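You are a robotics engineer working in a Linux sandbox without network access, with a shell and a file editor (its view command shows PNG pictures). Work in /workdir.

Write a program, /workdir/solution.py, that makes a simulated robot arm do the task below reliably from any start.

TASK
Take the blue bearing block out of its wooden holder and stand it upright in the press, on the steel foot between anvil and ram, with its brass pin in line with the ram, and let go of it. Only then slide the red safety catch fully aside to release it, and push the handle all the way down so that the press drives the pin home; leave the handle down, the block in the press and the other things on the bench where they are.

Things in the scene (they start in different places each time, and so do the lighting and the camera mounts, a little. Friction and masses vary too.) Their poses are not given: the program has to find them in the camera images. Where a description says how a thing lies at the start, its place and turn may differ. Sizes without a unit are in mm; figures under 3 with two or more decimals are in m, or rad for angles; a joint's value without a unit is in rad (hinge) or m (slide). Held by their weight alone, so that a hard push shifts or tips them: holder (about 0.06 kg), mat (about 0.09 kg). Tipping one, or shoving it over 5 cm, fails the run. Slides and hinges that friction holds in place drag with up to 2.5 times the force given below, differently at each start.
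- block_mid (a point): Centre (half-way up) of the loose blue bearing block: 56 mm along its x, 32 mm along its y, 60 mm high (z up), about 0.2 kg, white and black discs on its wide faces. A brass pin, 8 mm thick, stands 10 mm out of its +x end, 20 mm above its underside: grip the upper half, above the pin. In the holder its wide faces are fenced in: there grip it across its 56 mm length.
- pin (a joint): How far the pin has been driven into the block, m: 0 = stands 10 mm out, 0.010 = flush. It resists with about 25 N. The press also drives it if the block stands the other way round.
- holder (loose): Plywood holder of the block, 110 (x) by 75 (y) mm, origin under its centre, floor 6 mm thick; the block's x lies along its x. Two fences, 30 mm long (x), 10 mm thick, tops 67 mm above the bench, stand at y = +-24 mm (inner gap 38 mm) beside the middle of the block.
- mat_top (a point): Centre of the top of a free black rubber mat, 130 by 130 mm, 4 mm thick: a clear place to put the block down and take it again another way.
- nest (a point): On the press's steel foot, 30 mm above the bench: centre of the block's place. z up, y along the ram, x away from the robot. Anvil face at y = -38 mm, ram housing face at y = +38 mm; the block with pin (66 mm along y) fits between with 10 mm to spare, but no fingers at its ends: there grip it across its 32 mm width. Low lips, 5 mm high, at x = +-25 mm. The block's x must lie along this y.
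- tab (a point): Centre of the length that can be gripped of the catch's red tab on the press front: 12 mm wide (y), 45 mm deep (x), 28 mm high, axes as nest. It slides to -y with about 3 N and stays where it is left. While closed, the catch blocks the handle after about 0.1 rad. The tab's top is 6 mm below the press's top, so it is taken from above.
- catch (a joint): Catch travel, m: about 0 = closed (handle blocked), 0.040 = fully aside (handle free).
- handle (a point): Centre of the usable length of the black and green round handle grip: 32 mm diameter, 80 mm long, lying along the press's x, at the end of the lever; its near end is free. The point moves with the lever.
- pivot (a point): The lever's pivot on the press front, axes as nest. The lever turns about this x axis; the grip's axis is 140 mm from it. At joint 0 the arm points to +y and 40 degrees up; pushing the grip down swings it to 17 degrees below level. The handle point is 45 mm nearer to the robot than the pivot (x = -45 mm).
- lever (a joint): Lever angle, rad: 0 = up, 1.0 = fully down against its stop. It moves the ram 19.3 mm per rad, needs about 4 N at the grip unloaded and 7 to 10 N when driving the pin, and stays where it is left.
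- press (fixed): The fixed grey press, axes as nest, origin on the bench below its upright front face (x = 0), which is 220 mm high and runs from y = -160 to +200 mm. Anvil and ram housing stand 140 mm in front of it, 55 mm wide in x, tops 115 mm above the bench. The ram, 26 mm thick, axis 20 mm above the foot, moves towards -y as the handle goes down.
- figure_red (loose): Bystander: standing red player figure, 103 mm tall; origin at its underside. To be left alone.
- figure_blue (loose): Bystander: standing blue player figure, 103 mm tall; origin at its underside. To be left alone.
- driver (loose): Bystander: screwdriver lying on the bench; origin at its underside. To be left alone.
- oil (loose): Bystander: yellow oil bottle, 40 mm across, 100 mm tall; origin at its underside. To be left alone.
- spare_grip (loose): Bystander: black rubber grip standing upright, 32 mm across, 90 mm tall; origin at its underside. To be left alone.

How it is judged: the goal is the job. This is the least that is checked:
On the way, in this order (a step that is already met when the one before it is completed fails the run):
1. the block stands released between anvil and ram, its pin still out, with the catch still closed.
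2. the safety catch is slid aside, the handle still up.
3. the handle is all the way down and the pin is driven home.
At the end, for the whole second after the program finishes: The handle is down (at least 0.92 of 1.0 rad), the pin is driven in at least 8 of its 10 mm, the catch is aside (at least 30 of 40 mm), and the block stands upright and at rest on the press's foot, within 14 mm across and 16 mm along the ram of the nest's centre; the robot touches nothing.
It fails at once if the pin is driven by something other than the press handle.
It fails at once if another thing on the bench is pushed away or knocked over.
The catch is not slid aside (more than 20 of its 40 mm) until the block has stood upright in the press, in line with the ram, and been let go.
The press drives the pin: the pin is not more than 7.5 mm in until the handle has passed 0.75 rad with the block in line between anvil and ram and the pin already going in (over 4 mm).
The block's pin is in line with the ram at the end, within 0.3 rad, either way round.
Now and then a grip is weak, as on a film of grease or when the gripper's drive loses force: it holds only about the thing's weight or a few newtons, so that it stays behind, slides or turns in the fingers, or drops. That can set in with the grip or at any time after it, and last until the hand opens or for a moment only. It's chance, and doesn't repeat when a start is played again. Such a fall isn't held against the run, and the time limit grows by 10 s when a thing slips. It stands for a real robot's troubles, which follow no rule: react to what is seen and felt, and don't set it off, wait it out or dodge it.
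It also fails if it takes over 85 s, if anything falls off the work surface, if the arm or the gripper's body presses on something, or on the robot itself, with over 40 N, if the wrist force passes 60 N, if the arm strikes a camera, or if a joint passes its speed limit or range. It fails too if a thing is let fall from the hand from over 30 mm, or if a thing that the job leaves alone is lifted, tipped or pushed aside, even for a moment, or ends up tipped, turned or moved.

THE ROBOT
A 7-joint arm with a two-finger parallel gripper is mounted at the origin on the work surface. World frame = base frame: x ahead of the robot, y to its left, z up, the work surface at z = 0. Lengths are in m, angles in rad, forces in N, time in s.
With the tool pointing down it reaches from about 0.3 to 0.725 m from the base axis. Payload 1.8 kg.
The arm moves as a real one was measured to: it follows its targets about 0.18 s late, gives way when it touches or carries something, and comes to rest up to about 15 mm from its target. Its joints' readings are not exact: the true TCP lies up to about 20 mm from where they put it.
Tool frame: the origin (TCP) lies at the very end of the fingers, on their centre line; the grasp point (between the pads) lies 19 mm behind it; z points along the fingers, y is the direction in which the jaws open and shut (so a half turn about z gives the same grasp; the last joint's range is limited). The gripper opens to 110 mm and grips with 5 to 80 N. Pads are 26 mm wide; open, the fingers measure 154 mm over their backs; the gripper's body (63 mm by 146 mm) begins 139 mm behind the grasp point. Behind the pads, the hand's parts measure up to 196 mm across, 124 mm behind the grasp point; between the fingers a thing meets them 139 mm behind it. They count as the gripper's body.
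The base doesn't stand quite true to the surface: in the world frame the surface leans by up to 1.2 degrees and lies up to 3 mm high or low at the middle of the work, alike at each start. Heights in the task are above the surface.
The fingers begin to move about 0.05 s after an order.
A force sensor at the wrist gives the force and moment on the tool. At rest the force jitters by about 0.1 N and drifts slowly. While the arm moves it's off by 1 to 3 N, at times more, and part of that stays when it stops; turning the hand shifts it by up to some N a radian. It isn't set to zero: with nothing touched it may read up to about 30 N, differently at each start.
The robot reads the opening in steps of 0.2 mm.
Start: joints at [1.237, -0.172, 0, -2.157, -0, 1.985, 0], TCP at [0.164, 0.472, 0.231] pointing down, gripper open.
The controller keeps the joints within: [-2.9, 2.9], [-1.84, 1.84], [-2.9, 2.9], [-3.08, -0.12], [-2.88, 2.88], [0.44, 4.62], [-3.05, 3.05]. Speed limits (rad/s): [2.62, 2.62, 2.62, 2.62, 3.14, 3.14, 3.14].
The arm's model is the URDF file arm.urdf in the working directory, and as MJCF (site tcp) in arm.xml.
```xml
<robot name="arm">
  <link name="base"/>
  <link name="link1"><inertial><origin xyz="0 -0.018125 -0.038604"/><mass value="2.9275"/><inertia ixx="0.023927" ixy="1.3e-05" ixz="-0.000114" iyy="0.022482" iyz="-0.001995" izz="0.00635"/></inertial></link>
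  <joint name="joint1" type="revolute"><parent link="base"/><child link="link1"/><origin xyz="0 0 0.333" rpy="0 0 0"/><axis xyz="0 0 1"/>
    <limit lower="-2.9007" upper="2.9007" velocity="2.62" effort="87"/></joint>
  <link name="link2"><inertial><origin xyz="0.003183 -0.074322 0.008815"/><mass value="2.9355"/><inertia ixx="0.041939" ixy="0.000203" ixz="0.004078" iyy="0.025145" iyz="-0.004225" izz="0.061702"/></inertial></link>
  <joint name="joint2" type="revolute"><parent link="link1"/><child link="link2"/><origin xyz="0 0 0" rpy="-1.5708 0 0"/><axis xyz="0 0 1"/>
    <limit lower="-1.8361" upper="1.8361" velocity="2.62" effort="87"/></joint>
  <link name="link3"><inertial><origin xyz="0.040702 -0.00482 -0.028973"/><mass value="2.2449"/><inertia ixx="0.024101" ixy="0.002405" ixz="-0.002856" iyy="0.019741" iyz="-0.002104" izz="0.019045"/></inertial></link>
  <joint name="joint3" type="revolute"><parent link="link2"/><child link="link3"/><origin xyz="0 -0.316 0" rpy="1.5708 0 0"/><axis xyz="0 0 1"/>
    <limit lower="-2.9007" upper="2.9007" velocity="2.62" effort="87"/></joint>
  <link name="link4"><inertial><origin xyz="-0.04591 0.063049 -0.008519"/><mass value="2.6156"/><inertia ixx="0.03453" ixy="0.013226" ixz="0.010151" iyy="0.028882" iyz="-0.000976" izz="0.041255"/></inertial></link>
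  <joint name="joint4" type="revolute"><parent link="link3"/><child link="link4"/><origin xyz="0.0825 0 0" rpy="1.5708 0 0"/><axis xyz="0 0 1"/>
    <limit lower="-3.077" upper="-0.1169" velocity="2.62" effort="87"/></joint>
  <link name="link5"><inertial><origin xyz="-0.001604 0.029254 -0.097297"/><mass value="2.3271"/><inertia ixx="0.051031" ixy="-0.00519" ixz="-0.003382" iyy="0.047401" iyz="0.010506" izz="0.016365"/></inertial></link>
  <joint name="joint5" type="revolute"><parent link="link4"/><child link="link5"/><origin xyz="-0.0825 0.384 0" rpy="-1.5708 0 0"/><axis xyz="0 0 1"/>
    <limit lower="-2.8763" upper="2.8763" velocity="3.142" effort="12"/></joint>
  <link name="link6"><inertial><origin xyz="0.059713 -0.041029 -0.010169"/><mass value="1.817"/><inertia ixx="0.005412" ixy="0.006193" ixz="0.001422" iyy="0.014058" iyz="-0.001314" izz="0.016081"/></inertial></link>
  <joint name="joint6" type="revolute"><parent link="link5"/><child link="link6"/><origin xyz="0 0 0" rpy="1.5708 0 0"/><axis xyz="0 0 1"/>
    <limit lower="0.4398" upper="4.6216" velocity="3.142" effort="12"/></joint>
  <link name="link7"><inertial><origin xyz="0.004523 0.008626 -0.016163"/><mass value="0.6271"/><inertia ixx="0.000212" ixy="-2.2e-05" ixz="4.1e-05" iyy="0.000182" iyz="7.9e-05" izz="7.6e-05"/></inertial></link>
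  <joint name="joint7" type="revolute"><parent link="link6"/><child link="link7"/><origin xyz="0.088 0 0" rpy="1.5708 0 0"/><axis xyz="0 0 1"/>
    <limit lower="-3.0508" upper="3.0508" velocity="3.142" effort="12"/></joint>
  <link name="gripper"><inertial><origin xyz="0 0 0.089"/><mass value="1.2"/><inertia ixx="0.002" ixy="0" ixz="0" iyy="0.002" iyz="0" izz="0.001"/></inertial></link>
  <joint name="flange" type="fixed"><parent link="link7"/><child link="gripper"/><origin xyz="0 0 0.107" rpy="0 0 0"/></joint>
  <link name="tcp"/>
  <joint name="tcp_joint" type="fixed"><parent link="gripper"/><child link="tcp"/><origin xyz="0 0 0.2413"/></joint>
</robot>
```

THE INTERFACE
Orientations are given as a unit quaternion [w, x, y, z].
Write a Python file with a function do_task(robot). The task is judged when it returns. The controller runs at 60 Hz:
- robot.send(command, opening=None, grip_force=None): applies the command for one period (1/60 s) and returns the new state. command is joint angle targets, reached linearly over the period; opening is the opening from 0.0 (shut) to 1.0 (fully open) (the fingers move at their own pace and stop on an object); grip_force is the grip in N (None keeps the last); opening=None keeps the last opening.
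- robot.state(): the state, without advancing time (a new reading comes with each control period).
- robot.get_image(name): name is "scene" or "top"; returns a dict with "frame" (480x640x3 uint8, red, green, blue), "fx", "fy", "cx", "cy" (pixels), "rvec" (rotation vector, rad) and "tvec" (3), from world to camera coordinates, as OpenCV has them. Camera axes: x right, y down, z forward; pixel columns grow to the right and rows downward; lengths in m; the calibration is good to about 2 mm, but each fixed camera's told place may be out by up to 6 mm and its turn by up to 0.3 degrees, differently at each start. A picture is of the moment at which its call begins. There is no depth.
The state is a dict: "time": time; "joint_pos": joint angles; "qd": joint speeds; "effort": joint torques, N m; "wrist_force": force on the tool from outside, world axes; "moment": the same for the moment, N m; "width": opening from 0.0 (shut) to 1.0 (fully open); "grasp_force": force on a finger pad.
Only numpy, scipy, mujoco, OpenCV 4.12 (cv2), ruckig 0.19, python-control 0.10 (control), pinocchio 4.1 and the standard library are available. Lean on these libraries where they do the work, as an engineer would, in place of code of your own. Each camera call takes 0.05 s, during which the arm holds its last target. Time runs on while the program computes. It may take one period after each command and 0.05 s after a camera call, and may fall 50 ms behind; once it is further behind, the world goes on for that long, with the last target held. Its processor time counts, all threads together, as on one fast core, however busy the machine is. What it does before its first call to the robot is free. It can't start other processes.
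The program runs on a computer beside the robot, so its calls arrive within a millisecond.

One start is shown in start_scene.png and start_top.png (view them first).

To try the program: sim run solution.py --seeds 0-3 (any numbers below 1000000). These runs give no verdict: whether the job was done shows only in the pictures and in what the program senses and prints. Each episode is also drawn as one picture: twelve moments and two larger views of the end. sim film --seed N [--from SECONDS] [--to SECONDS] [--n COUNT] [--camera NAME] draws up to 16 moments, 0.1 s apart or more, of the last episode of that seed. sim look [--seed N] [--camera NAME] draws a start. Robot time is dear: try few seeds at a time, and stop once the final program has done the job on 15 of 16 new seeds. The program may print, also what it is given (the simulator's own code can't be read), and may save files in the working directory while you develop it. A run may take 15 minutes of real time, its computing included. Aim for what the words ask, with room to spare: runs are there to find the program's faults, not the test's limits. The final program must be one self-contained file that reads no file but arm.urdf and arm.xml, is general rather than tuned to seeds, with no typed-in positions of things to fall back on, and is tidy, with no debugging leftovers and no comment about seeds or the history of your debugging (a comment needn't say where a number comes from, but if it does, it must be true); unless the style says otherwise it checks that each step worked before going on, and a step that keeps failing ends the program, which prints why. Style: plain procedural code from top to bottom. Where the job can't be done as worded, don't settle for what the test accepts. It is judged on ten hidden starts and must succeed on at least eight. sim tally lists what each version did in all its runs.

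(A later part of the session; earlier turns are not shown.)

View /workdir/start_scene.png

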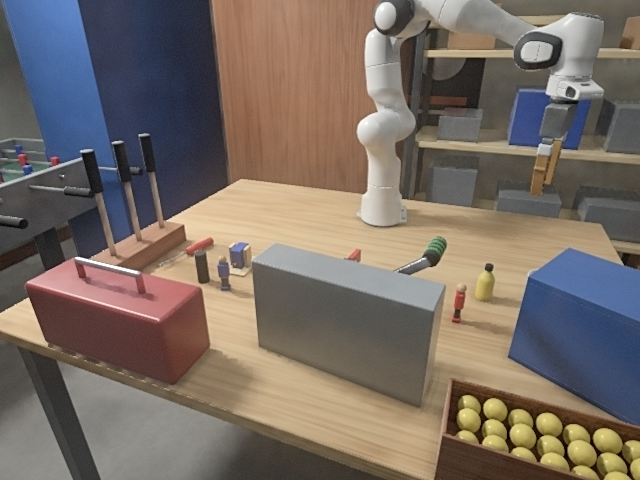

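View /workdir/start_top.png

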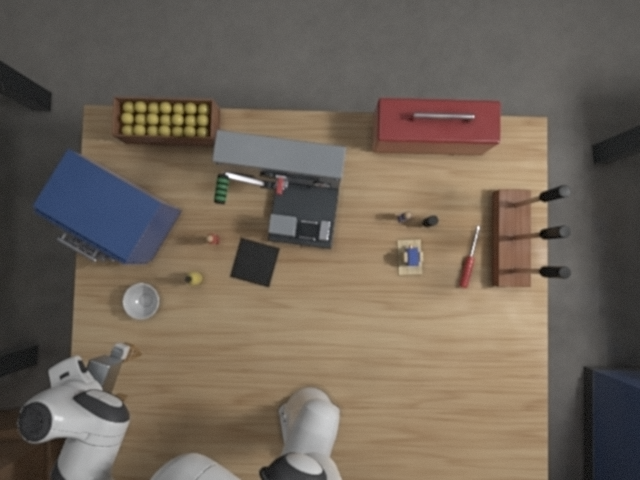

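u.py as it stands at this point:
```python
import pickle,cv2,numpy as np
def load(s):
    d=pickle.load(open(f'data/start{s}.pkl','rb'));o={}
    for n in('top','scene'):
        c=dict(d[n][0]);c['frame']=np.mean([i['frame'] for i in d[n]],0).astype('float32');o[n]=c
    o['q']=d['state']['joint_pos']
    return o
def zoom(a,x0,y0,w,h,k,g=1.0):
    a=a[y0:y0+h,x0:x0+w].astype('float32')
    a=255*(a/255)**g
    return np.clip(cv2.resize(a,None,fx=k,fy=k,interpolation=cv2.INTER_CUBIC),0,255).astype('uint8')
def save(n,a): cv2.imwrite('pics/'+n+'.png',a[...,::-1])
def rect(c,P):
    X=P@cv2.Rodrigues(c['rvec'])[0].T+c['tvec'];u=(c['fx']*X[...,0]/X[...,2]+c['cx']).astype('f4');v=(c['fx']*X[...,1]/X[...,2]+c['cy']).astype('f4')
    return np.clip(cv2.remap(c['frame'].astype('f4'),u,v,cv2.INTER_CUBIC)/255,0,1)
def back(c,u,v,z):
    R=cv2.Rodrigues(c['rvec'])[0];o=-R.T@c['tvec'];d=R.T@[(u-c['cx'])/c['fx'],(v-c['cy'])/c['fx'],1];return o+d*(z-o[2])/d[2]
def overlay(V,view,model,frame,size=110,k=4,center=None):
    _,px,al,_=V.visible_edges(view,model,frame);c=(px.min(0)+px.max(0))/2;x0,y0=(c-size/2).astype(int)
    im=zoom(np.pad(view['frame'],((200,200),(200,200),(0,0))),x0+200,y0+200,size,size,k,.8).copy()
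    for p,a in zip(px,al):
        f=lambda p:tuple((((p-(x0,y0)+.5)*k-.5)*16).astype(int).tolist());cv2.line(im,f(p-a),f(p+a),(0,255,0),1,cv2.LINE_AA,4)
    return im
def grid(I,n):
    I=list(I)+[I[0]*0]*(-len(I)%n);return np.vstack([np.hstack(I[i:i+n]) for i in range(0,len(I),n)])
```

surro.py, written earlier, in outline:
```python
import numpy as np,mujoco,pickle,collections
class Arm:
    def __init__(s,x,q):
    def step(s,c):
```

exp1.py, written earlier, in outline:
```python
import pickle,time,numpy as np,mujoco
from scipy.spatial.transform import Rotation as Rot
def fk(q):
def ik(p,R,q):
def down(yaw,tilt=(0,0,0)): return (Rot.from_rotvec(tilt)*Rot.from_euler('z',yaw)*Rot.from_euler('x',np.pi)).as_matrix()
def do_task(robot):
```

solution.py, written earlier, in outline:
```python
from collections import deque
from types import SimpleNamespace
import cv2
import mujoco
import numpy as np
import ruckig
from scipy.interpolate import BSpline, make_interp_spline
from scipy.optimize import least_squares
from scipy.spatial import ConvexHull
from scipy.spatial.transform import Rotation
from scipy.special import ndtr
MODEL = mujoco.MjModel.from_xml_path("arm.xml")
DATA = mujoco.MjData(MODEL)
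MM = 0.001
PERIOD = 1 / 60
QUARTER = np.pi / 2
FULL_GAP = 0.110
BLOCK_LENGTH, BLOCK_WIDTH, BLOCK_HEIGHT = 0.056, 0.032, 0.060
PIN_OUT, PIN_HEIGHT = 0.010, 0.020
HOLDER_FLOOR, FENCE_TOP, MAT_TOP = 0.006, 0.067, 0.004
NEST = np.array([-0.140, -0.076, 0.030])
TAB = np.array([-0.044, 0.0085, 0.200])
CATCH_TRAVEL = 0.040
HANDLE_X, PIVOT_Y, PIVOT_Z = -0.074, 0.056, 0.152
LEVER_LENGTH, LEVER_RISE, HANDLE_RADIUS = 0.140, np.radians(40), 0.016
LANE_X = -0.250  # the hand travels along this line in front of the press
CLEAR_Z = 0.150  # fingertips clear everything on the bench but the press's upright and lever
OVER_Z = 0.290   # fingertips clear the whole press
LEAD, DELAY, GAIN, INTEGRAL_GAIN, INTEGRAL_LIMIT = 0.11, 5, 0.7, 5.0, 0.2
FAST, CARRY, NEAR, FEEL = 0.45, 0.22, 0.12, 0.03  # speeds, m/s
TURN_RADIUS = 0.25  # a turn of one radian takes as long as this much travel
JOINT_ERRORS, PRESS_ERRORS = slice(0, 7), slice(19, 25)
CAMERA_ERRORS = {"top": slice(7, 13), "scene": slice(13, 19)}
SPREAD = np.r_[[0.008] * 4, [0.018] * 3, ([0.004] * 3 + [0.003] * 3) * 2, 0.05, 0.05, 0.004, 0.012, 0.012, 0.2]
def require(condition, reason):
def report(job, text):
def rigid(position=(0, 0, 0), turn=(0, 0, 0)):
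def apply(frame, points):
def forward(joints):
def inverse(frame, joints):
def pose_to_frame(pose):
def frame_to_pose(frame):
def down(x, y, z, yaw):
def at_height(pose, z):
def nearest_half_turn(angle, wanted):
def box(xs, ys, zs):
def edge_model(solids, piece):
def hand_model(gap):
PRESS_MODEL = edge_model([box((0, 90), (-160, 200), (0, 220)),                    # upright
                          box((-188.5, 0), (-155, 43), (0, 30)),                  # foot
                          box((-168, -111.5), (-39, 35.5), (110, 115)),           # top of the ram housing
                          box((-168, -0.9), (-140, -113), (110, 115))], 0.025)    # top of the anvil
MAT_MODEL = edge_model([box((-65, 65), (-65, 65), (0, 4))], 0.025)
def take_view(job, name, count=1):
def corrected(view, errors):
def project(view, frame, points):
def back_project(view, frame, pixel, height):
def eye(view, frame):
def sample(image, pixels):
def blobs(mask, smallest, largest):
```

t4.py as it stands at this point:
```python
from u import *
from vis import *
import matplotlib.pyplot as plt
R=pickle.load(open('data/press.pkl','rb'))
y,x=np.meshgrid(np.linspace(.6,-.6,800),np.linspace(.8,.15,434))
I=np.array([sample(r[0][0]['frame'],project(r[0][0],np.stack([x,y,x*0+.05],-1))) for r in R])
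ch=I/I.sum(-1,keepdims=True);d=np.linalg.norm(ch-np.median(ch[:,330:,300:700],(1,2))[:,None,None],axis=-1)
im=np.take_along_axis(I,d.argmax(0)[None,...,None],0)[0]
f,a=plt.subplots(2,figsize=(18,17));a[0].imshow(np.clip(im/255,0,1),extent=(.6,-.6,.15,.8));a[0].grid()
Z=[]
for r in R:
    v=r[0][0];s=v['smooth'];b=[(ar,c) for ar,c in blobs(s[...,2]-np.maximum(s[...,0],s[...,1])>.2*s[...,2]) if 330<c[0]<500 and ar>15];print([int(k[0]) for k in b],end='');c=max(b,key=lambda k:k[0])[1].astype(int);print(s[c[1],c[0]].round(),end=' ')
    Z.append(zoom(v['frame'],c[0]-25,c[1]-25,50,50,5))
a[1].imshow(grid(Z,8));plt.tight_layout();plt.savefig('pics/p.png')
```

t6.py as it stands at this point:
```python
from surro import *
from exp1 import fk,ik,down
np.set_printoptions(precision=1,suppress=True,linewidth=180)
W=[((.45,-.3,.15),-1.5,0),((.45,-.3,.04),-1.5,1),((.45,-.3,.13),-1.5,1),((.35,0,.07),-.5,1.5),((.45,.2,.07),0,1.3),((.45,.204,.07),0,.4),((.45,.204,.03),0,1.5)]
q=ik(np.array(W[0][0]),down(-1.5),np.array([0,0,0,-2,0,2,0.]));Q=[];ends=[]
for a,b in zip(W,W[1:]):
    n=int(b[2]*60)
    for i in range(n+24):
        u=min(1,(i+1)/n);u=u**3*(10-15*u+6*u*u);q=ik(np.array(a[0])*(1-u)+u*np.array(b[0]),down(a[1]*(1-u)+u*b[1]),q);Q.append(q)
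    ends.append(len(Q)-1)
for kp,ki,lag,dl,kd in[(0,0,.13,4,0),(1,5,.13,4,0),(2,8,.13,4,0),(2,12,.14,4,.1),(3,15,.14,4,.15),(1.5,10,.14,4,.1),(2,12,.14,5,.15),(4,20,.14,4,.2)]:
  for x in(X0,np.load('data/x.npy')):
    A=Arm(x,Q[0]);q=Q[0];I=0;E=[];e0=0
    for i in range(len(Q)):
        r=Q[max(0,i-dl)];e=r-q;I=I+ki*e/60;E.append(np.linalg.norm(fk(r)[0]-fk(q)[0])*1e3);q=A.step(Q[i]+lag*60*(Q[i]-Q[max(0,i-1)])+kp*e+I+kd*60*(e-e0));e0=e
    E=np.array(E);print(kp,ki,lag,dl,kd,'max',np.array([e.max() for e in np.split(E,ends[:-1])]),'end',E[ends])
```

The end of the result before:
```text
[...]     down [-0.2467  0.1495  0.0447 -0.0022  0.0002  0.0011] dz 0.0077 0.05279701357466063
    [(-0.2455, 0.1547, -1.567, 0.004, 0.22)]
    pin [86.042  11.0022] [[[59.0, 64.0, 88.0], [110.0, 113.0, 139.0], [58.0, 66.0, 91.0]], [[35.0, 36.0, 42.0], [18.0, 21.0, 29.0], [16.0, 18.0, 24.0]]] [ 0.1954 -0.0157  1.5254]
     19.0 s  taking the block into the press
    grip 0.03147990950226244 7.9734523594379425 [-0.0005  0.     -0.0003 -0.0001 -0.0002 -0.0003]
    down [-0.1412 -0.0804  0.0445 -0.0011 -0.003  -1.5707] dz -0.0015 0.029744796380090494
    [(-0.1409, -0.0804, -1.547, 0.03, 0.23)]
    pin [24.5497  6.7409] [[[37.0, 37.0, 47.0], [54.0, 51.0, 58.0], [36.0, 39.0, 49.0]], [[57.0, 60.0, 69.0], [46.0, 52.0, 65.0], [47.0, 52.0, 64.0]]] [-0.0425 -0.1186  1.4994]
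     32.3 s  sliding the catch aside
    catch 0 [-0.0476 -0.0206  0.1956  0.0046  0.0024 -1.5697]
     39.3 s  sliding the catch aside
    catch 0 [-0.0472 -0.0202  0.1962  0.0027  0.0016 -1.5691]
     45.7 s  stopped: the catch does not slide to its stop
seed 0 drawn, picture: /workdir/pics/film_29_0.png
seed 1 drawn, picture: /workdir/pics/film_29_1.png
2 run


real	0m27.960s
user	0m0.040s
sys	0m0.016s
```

```bash
cd /workdir; cat > pl.py <<'E'
import sys
from u import *
import solution as S,matplotlib.pyplot as plt
from types import SimpleNamespace as N
d=pickle.load(open(f'data/run{sys.argv[1]}.pkl','rb'));j=N(**d)
t0,t1=map(float,sys.argv[2:4]) if len(sys.argv)>2 else (0,99)
L=[l for l in d['log'] if t0<l[4]['time']<t1];t=[l[4]['time'] for l in L]
A=np.array([S.pose_of(j,l[4]['joint_pos']) for l in L]);T=np.array([S.pose_of(j,l[3]) for l in L])
f,a=plt.subplots(5,figsize=(16,11),sharex=True)
a[0].plot(t,A[:,:3]*1e3);a[1].plot(t,(A-T)[:,:3]*1e3);F=np.array([l[4]['wrist_force'] for l in L]);a[2].plot(t,F-d['log'][0][4]['wrist_force']);a[3].plot(t,[l[4]['moment'] for l in L]);a[4].plot(t,[(l[4]['width']*110,l[4]['grasp_force']) for l in L])
for x in a:x.grid()
plt.tight_layout();plt.savefig('pics/p.png')
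E
python3 pl.py 1; python3 - <<'E'
from u import *
import solution as S
Z=[]
for s in(0,1):
    d=pickle.load(open(f'data/run{s}.pkl','rb'))
    for k,p in((-4,d['mat'][:3,3]),(-1,S.NEST)):
        v=S.corrected(dict(d['imgs'][k][2],name='top'),d['errors']);c=S.project(v,d['press'],p).astype(int);Z.append(zoom(v['frame'],c[0]-50,c[1]-50,100,100,4,.8))
save('z',grid(Z,4))
E
sim film --seed 1 --from 34 --to 39 --n 6 --camera scene
```

View /workdir/pics/p.png

View /workdir/pics/z.png

View /workdir/pics/film_29_1.png

```text
picture: /workdir/pics/part_0_1.png
```

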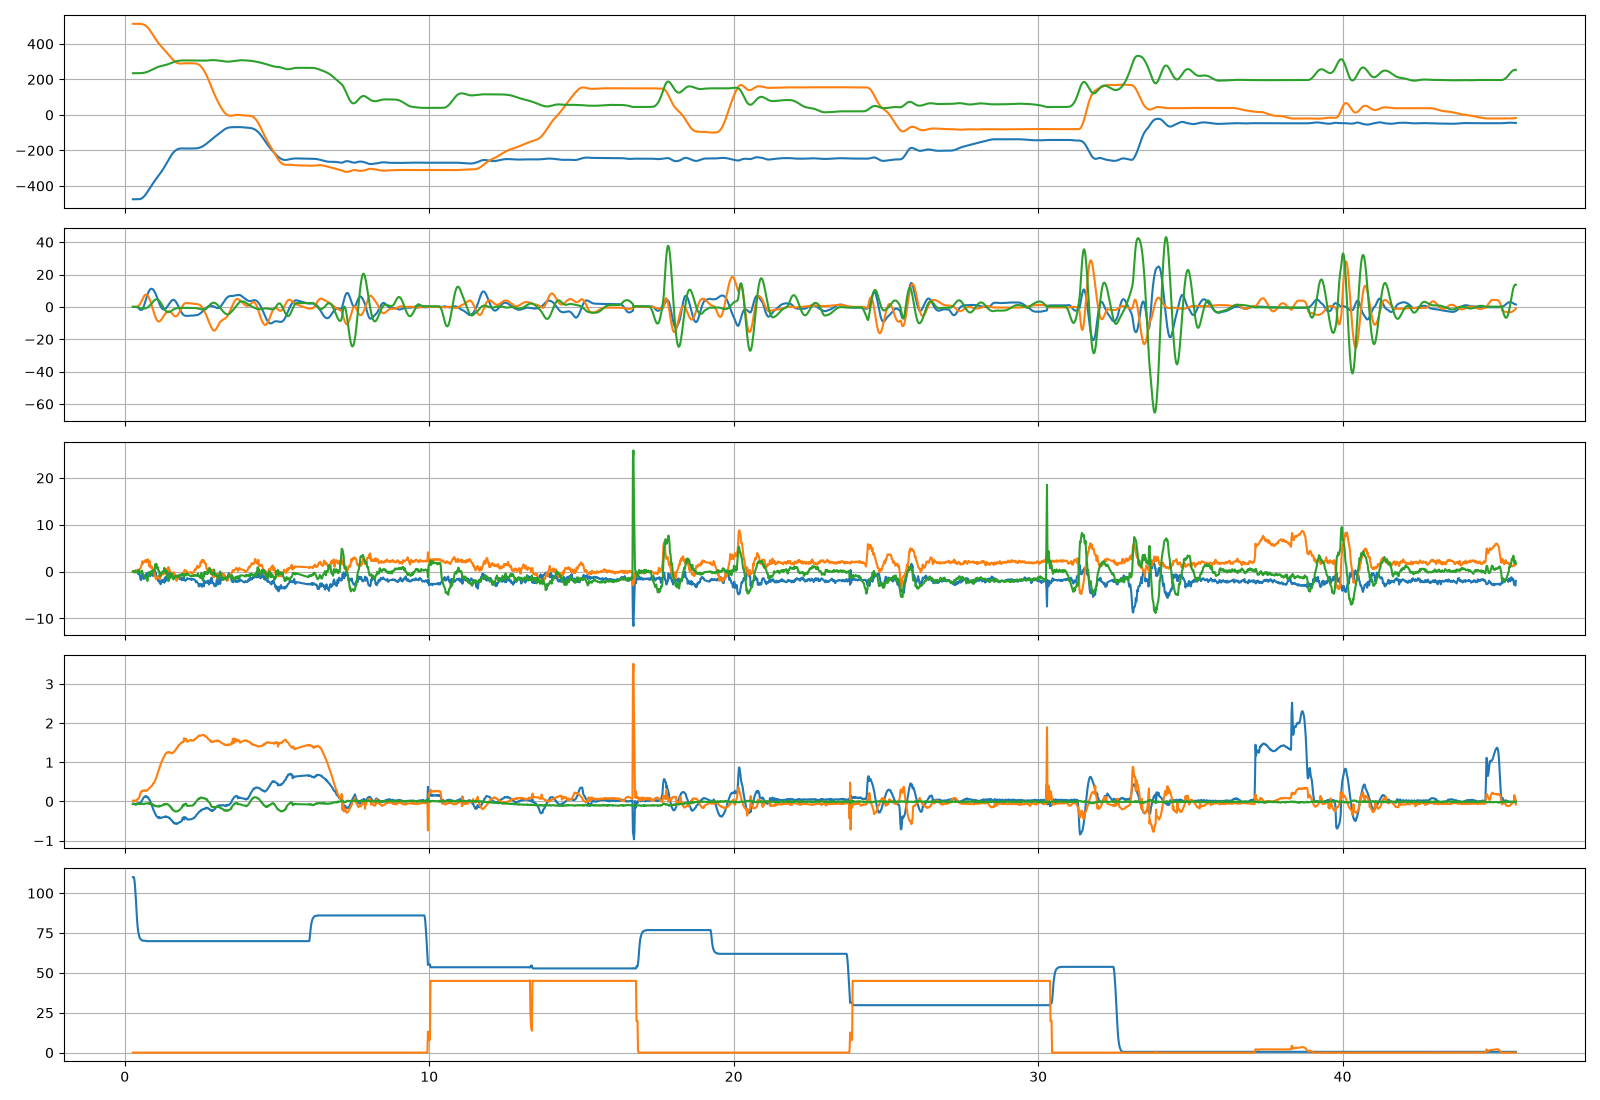

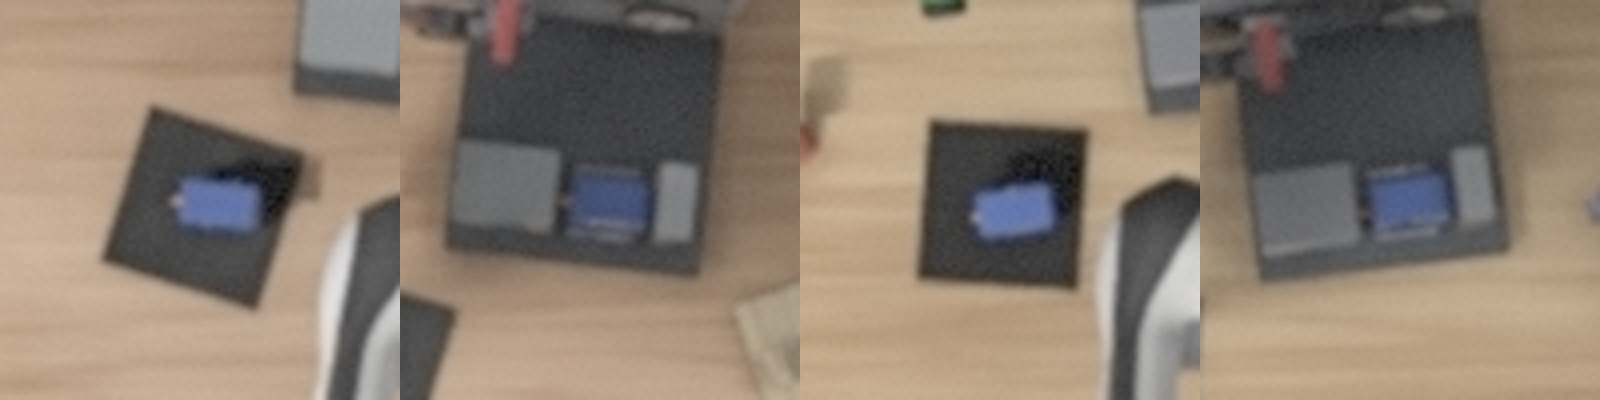

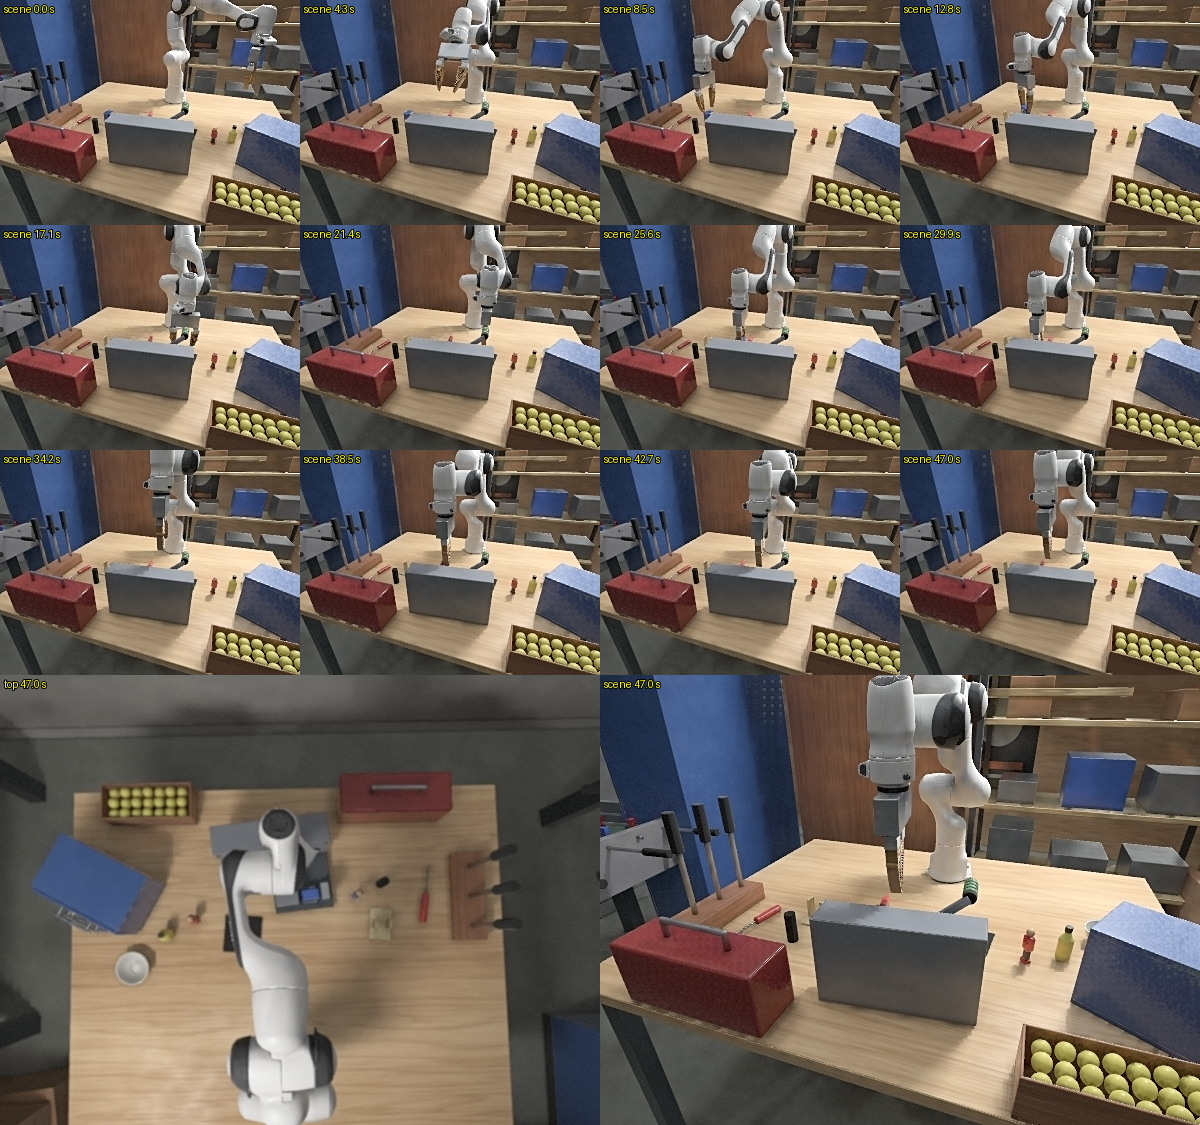

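```bash
cd /workdir; cat > fit2.py <<'E'
from surro import *
from scipy.optimize import least_squares
from multiprocessing import Pool
l1=[(c,s) for c,s in pickle.load(open('data/exp1.pkl','rb'))[0] if s['time']<13]
l2=[(l[0],l[4]) for l in pickle.load(open('data/run1.pkl','rb'))['log']]
logs=[l1]+[[l for l in l2 if a<l[1]['time']<b] for a,b in((0,9.7),(17,23.6),(30.8,37),(39.2,44))][:3]
def res(z):
    r=[]
    for log in logs:
        A=Arm(X0*np.exp(z),log[0][1]['joint_pos']);t=log[0][1]['time']-1/60
        for c,s in log:
            for _ in range(round((s['time']-t)*60)-1):A.step(A.c)
            t=s['time'];e=A.step(c)-s['joint_pos'];r.append(np.r_[e,A.J[:3]@e*4])
    w=np.full(len(z),.05);w[18:25]=.2
    return np.r_[np.ravel(r),z*w]
with Pool(4) as P:
    def jac(z):
        R=np.array(P.map(res,[z]+[z+e*.02 for e in np.eye(len(z))]));return (R[1:]-R[0]).T/.02
    print(res(X0*0).std());r=least_squares(res,X0*0,jac=jac,max_nfev=15)
print(r.fun.std(),np.round(X0*np.exp(r.x),3).tolist());np.save('data/x2.npy',X0*np.exp(r.x))
E
time OMP_NUM_THREADS=1 python3 fit2.py; python3 pl.py 1 12.5 14.5
```

```text
0.03208281645606664
0.013593540467984897 [78.387, 34.884, 46.34, 23.023, 50.635, 44.181, 14.59, 10.93, 9.011, 4.745, 4.7, 5.529, 5.074, 2.542, 297.729, 10.733, 29.406, 1.917, 0.817, 0.721, 0.821, 1.269, 1.656, 0.814, 0.378, 0.035, 0.017]

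real	0m37.613s
user	1m55.785s
sys	0m0.392s
```

```bash
cd /workdir; cat > t8.py <<'E'
from surro import *
from exp1 import fk
from multiprocessing import Pool
from scipy.ndimage import convolve1d
np.set_printoptions(precision=1,suppress=True,linewidth=180)
Q0=np.array([l[3] for l in pickle.load(open('data/run1.pkl','rb'))['log'] if l[4]['time']<37])
x2=np.load('data/x2.npy')
XS=[x2,np.load('data/x.npy'),X0]
def ev(a):
    sm,mode,lead,acc,dl,kp,ki,kd=a;w=np.hanning(sm+2);Q=convolve1d(Q0,w/w.sum(),axis=0,mode='nearest');P=np.array([fk(q)[0] for q in Q])
    V=np.diff(Q,axis=0,prepend=Q[:1])*60;Ac=np.diff(V,axis=0,prepend=V[:1])*60;out=[]
    slow=convolve1d(np.linalg.norm(np.gradient(P,axis=0),axis=1)*60,np.ones(31)/31)<.04
    Mm=np.zeros((7,7))
    for x in XS:
        A=Arm(x,Q[0]);q=Q[0];I=0;E=[];e0=0
        for i in range(len(Q)):
            k=max(0,i-dl);e=Q[k]-q;I=I+ki*e/60;E.append(np.linalg.norm(P[k]-A.D.site_xpos[0])*1e3)
            if mode:
                J=A.J;K=np.diag(x2[:7])+J.T*np.repeat(x2[14:16],3)@J;B=np.diag(x2[7:14])+J.T*np.repeat(x2[16:18],3)@J;m=np.zeros(7);mujoco.mj_mulM(A.M,A.D,m,Ac[i]);ff=np.linalg.solve(K,lead*B@V[i]+acc*m)
            else: ff=lead*V[i]+acc*Ac[i]
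            q=A.step(Q[i]+ff+kp*e+I+kd*60*(e-e0));e0=e
        E=np.array(E);out.append(np.array([E.max(),E.mean(),E[slow].mean()]))
    return a,*out
C=[(1,0,.11,0,5,.7,5,0),(15,0,.11,0,5,.7,5,0),(15,0,0,0,12,.3,3,0),(15,0,.14,.012,3,.3,3,.03),(15,1,1,1,3,.7,5,0),(15,1,1,1,3,.3,3,0),(15,1,1,1,3,.5,4,.06),(15,1,1,1,3,.7,5,.1),(15,1,1,1,2,.5,4,.06),(21,1,1,1,3,.5,4,.06),(15,1,1,1,3,.3,3,.05),(15,1,1,1,3,1,6,.1)]
with Pool(4) as p:
    for r in p.map(ev,C):print(*r)
E
OMP_NUM_THREADS=1 python3 t8.py
```

View /workdir/pics/p.png

```text
(1, 0, 0.11, 0, 5, 0.7, 5, 0) [59.7  6.5  4.8] [130.   13.2  14.6] [50.8  5.7  4.3]
(15, 0, 0.11, 0, 5, 0.7, 5, 0) [57.4  6.2  4.5] [121.   12.3  13.6] [46.   5.   3.6]
(15, 0, 0, 0, 12, 0.3, 3, 0) [40.1  5.5  4.6] [63.8  5.9  4.7] [32.   5.   3.3]
(15, 0, 0.14, 0.012, 3, 0.3, 3, 0.03) [33.7  5.   3.3] [46.9  5.3  3.1] [33.3  5.2  2.6]
(15, 1, 1, 1, 3, 0.7, 5, 0) [20.4  3.3  1.9] [70.7  7.6  7.5] [42.7  4.2  2.7]
(15, 1, 1, 1, 3, 0.3, 3, 0) [19.1  3.8  2.2] [43.1  5.2  3.2] [47.6  4.4  2.3]
(15, 1, 1, 1, 3, 0.5, 4, 0.06) [15.5  3.   1.8] [33.6  3.9  2.1] [33.1  3.3  1.8]
(15, 1, 1, 1, 3, 0.7, 5, 0.1) [13.7  2.5  1.5] [28.7  3.2  1.7] [1618.8  501.4  555. ]
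(15, 1, 1, 1, 2, 0.5, 4, 0.06) [21.7  4.1  2.4] [35.7  4.7  2.5] [31.7  2.8  1.5]
(21, 1, 1, 1, 3, 0.5, 4, 0.06) [14.5  3.   1.8] [32.   3.8  2. ] [30.4  3.2  1.8]
(15, 1, 1, 1, 3, 0.3, 3, 0.05) [15.3  3.5  2.2] [30.9  4.2  2.4] [33.6  3.9  2.3]
(15, 1, 1, 1, 3, 1, 6, 0.1) [13.7  2.2  1.2] [31.3  2.9  1.4] [1707.2  541.   591.7]
```

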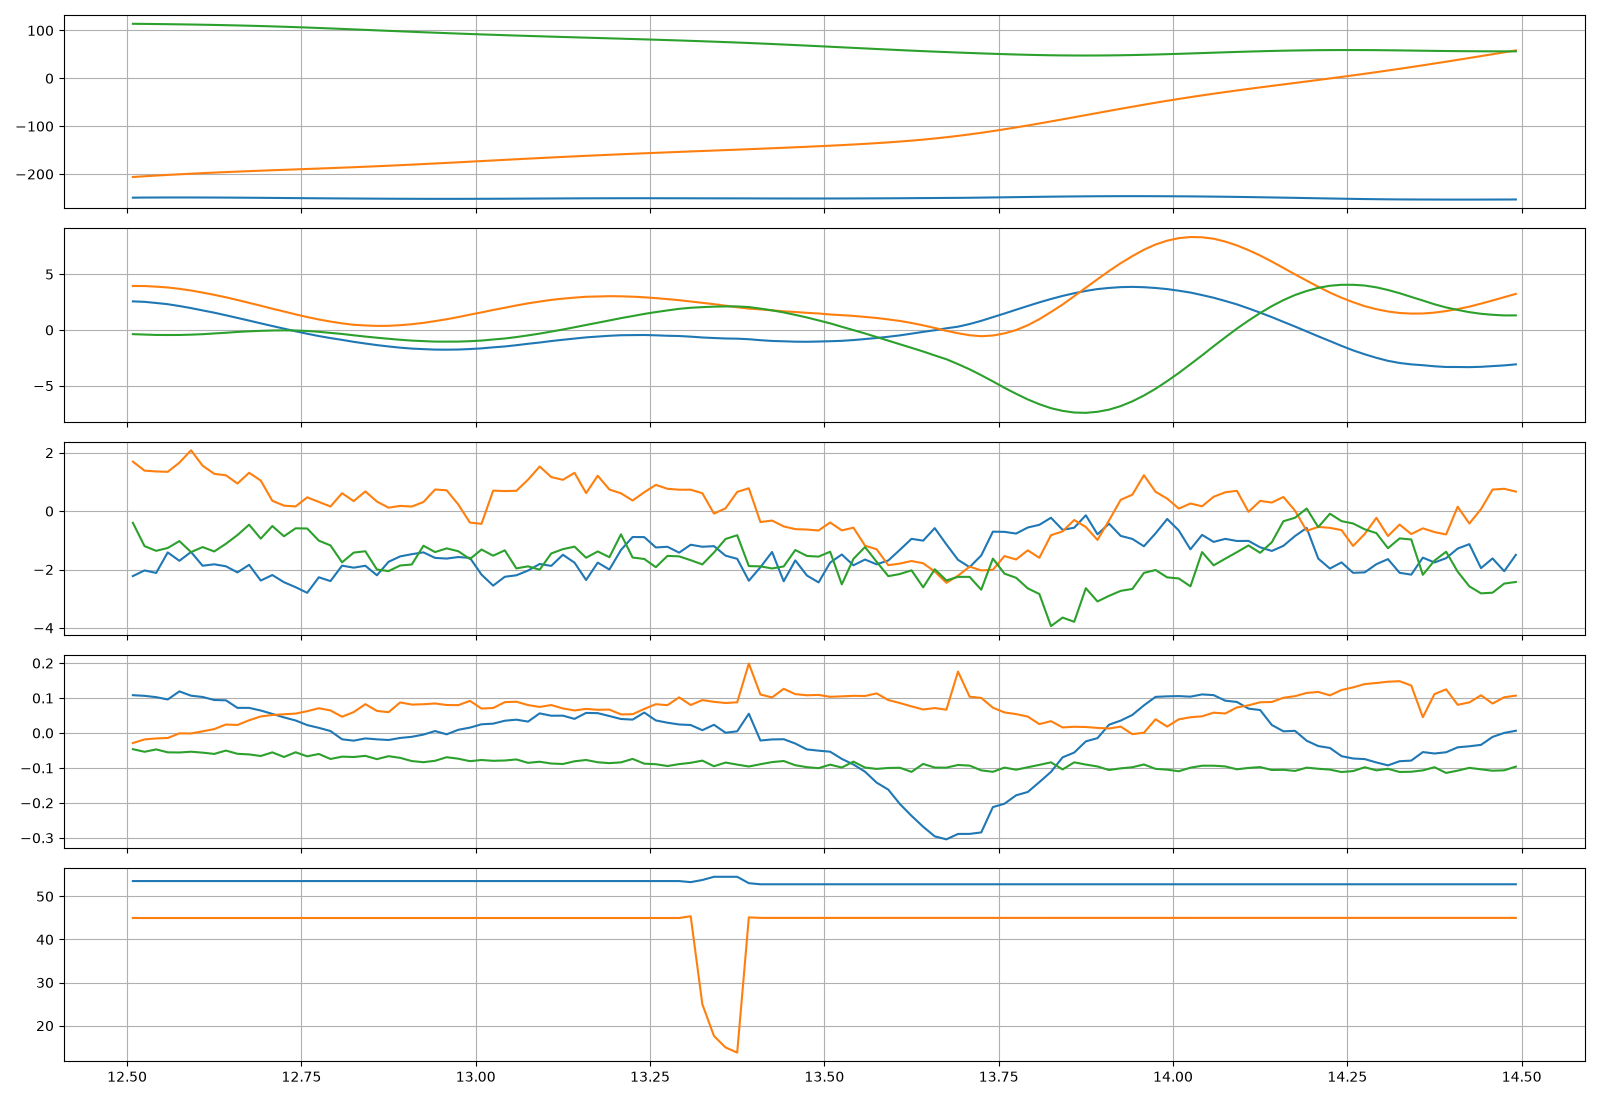

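```bash
cd /workdir; python3 - <<'E'
from u import *
import solution as S,matplotlib.pyplot as plt
from types import SimpleNamespace as N
f,a=plt.subplots(2,2,figsize=(16,8))
for k in(0,1):
    d=pickle.load(open(f'data/run{k}.pkl','rb'));j=N(**d)
    L=[l for l in d['log'] if l[4]['time']>34]
    A=np.array([S.pose_of(j,l[4]['joint_pos']) for l in L]);m=abs(A[:,2]-.196)<.004
    a[0,k].plot(A[m,1]*1e3,np.array([l[4]['wrist_force'][1] for l in L])[m],'.-');a[1,k].plot(A[m,1]*1e3,np.array([l[4]['moment'][0] for l in L])[m],'.-');a[0,k].grid();a[1,k].grid()
plt.tight_layout();plt.savefig('pics/p.png')
E
```

View /workdir/pics/p.png

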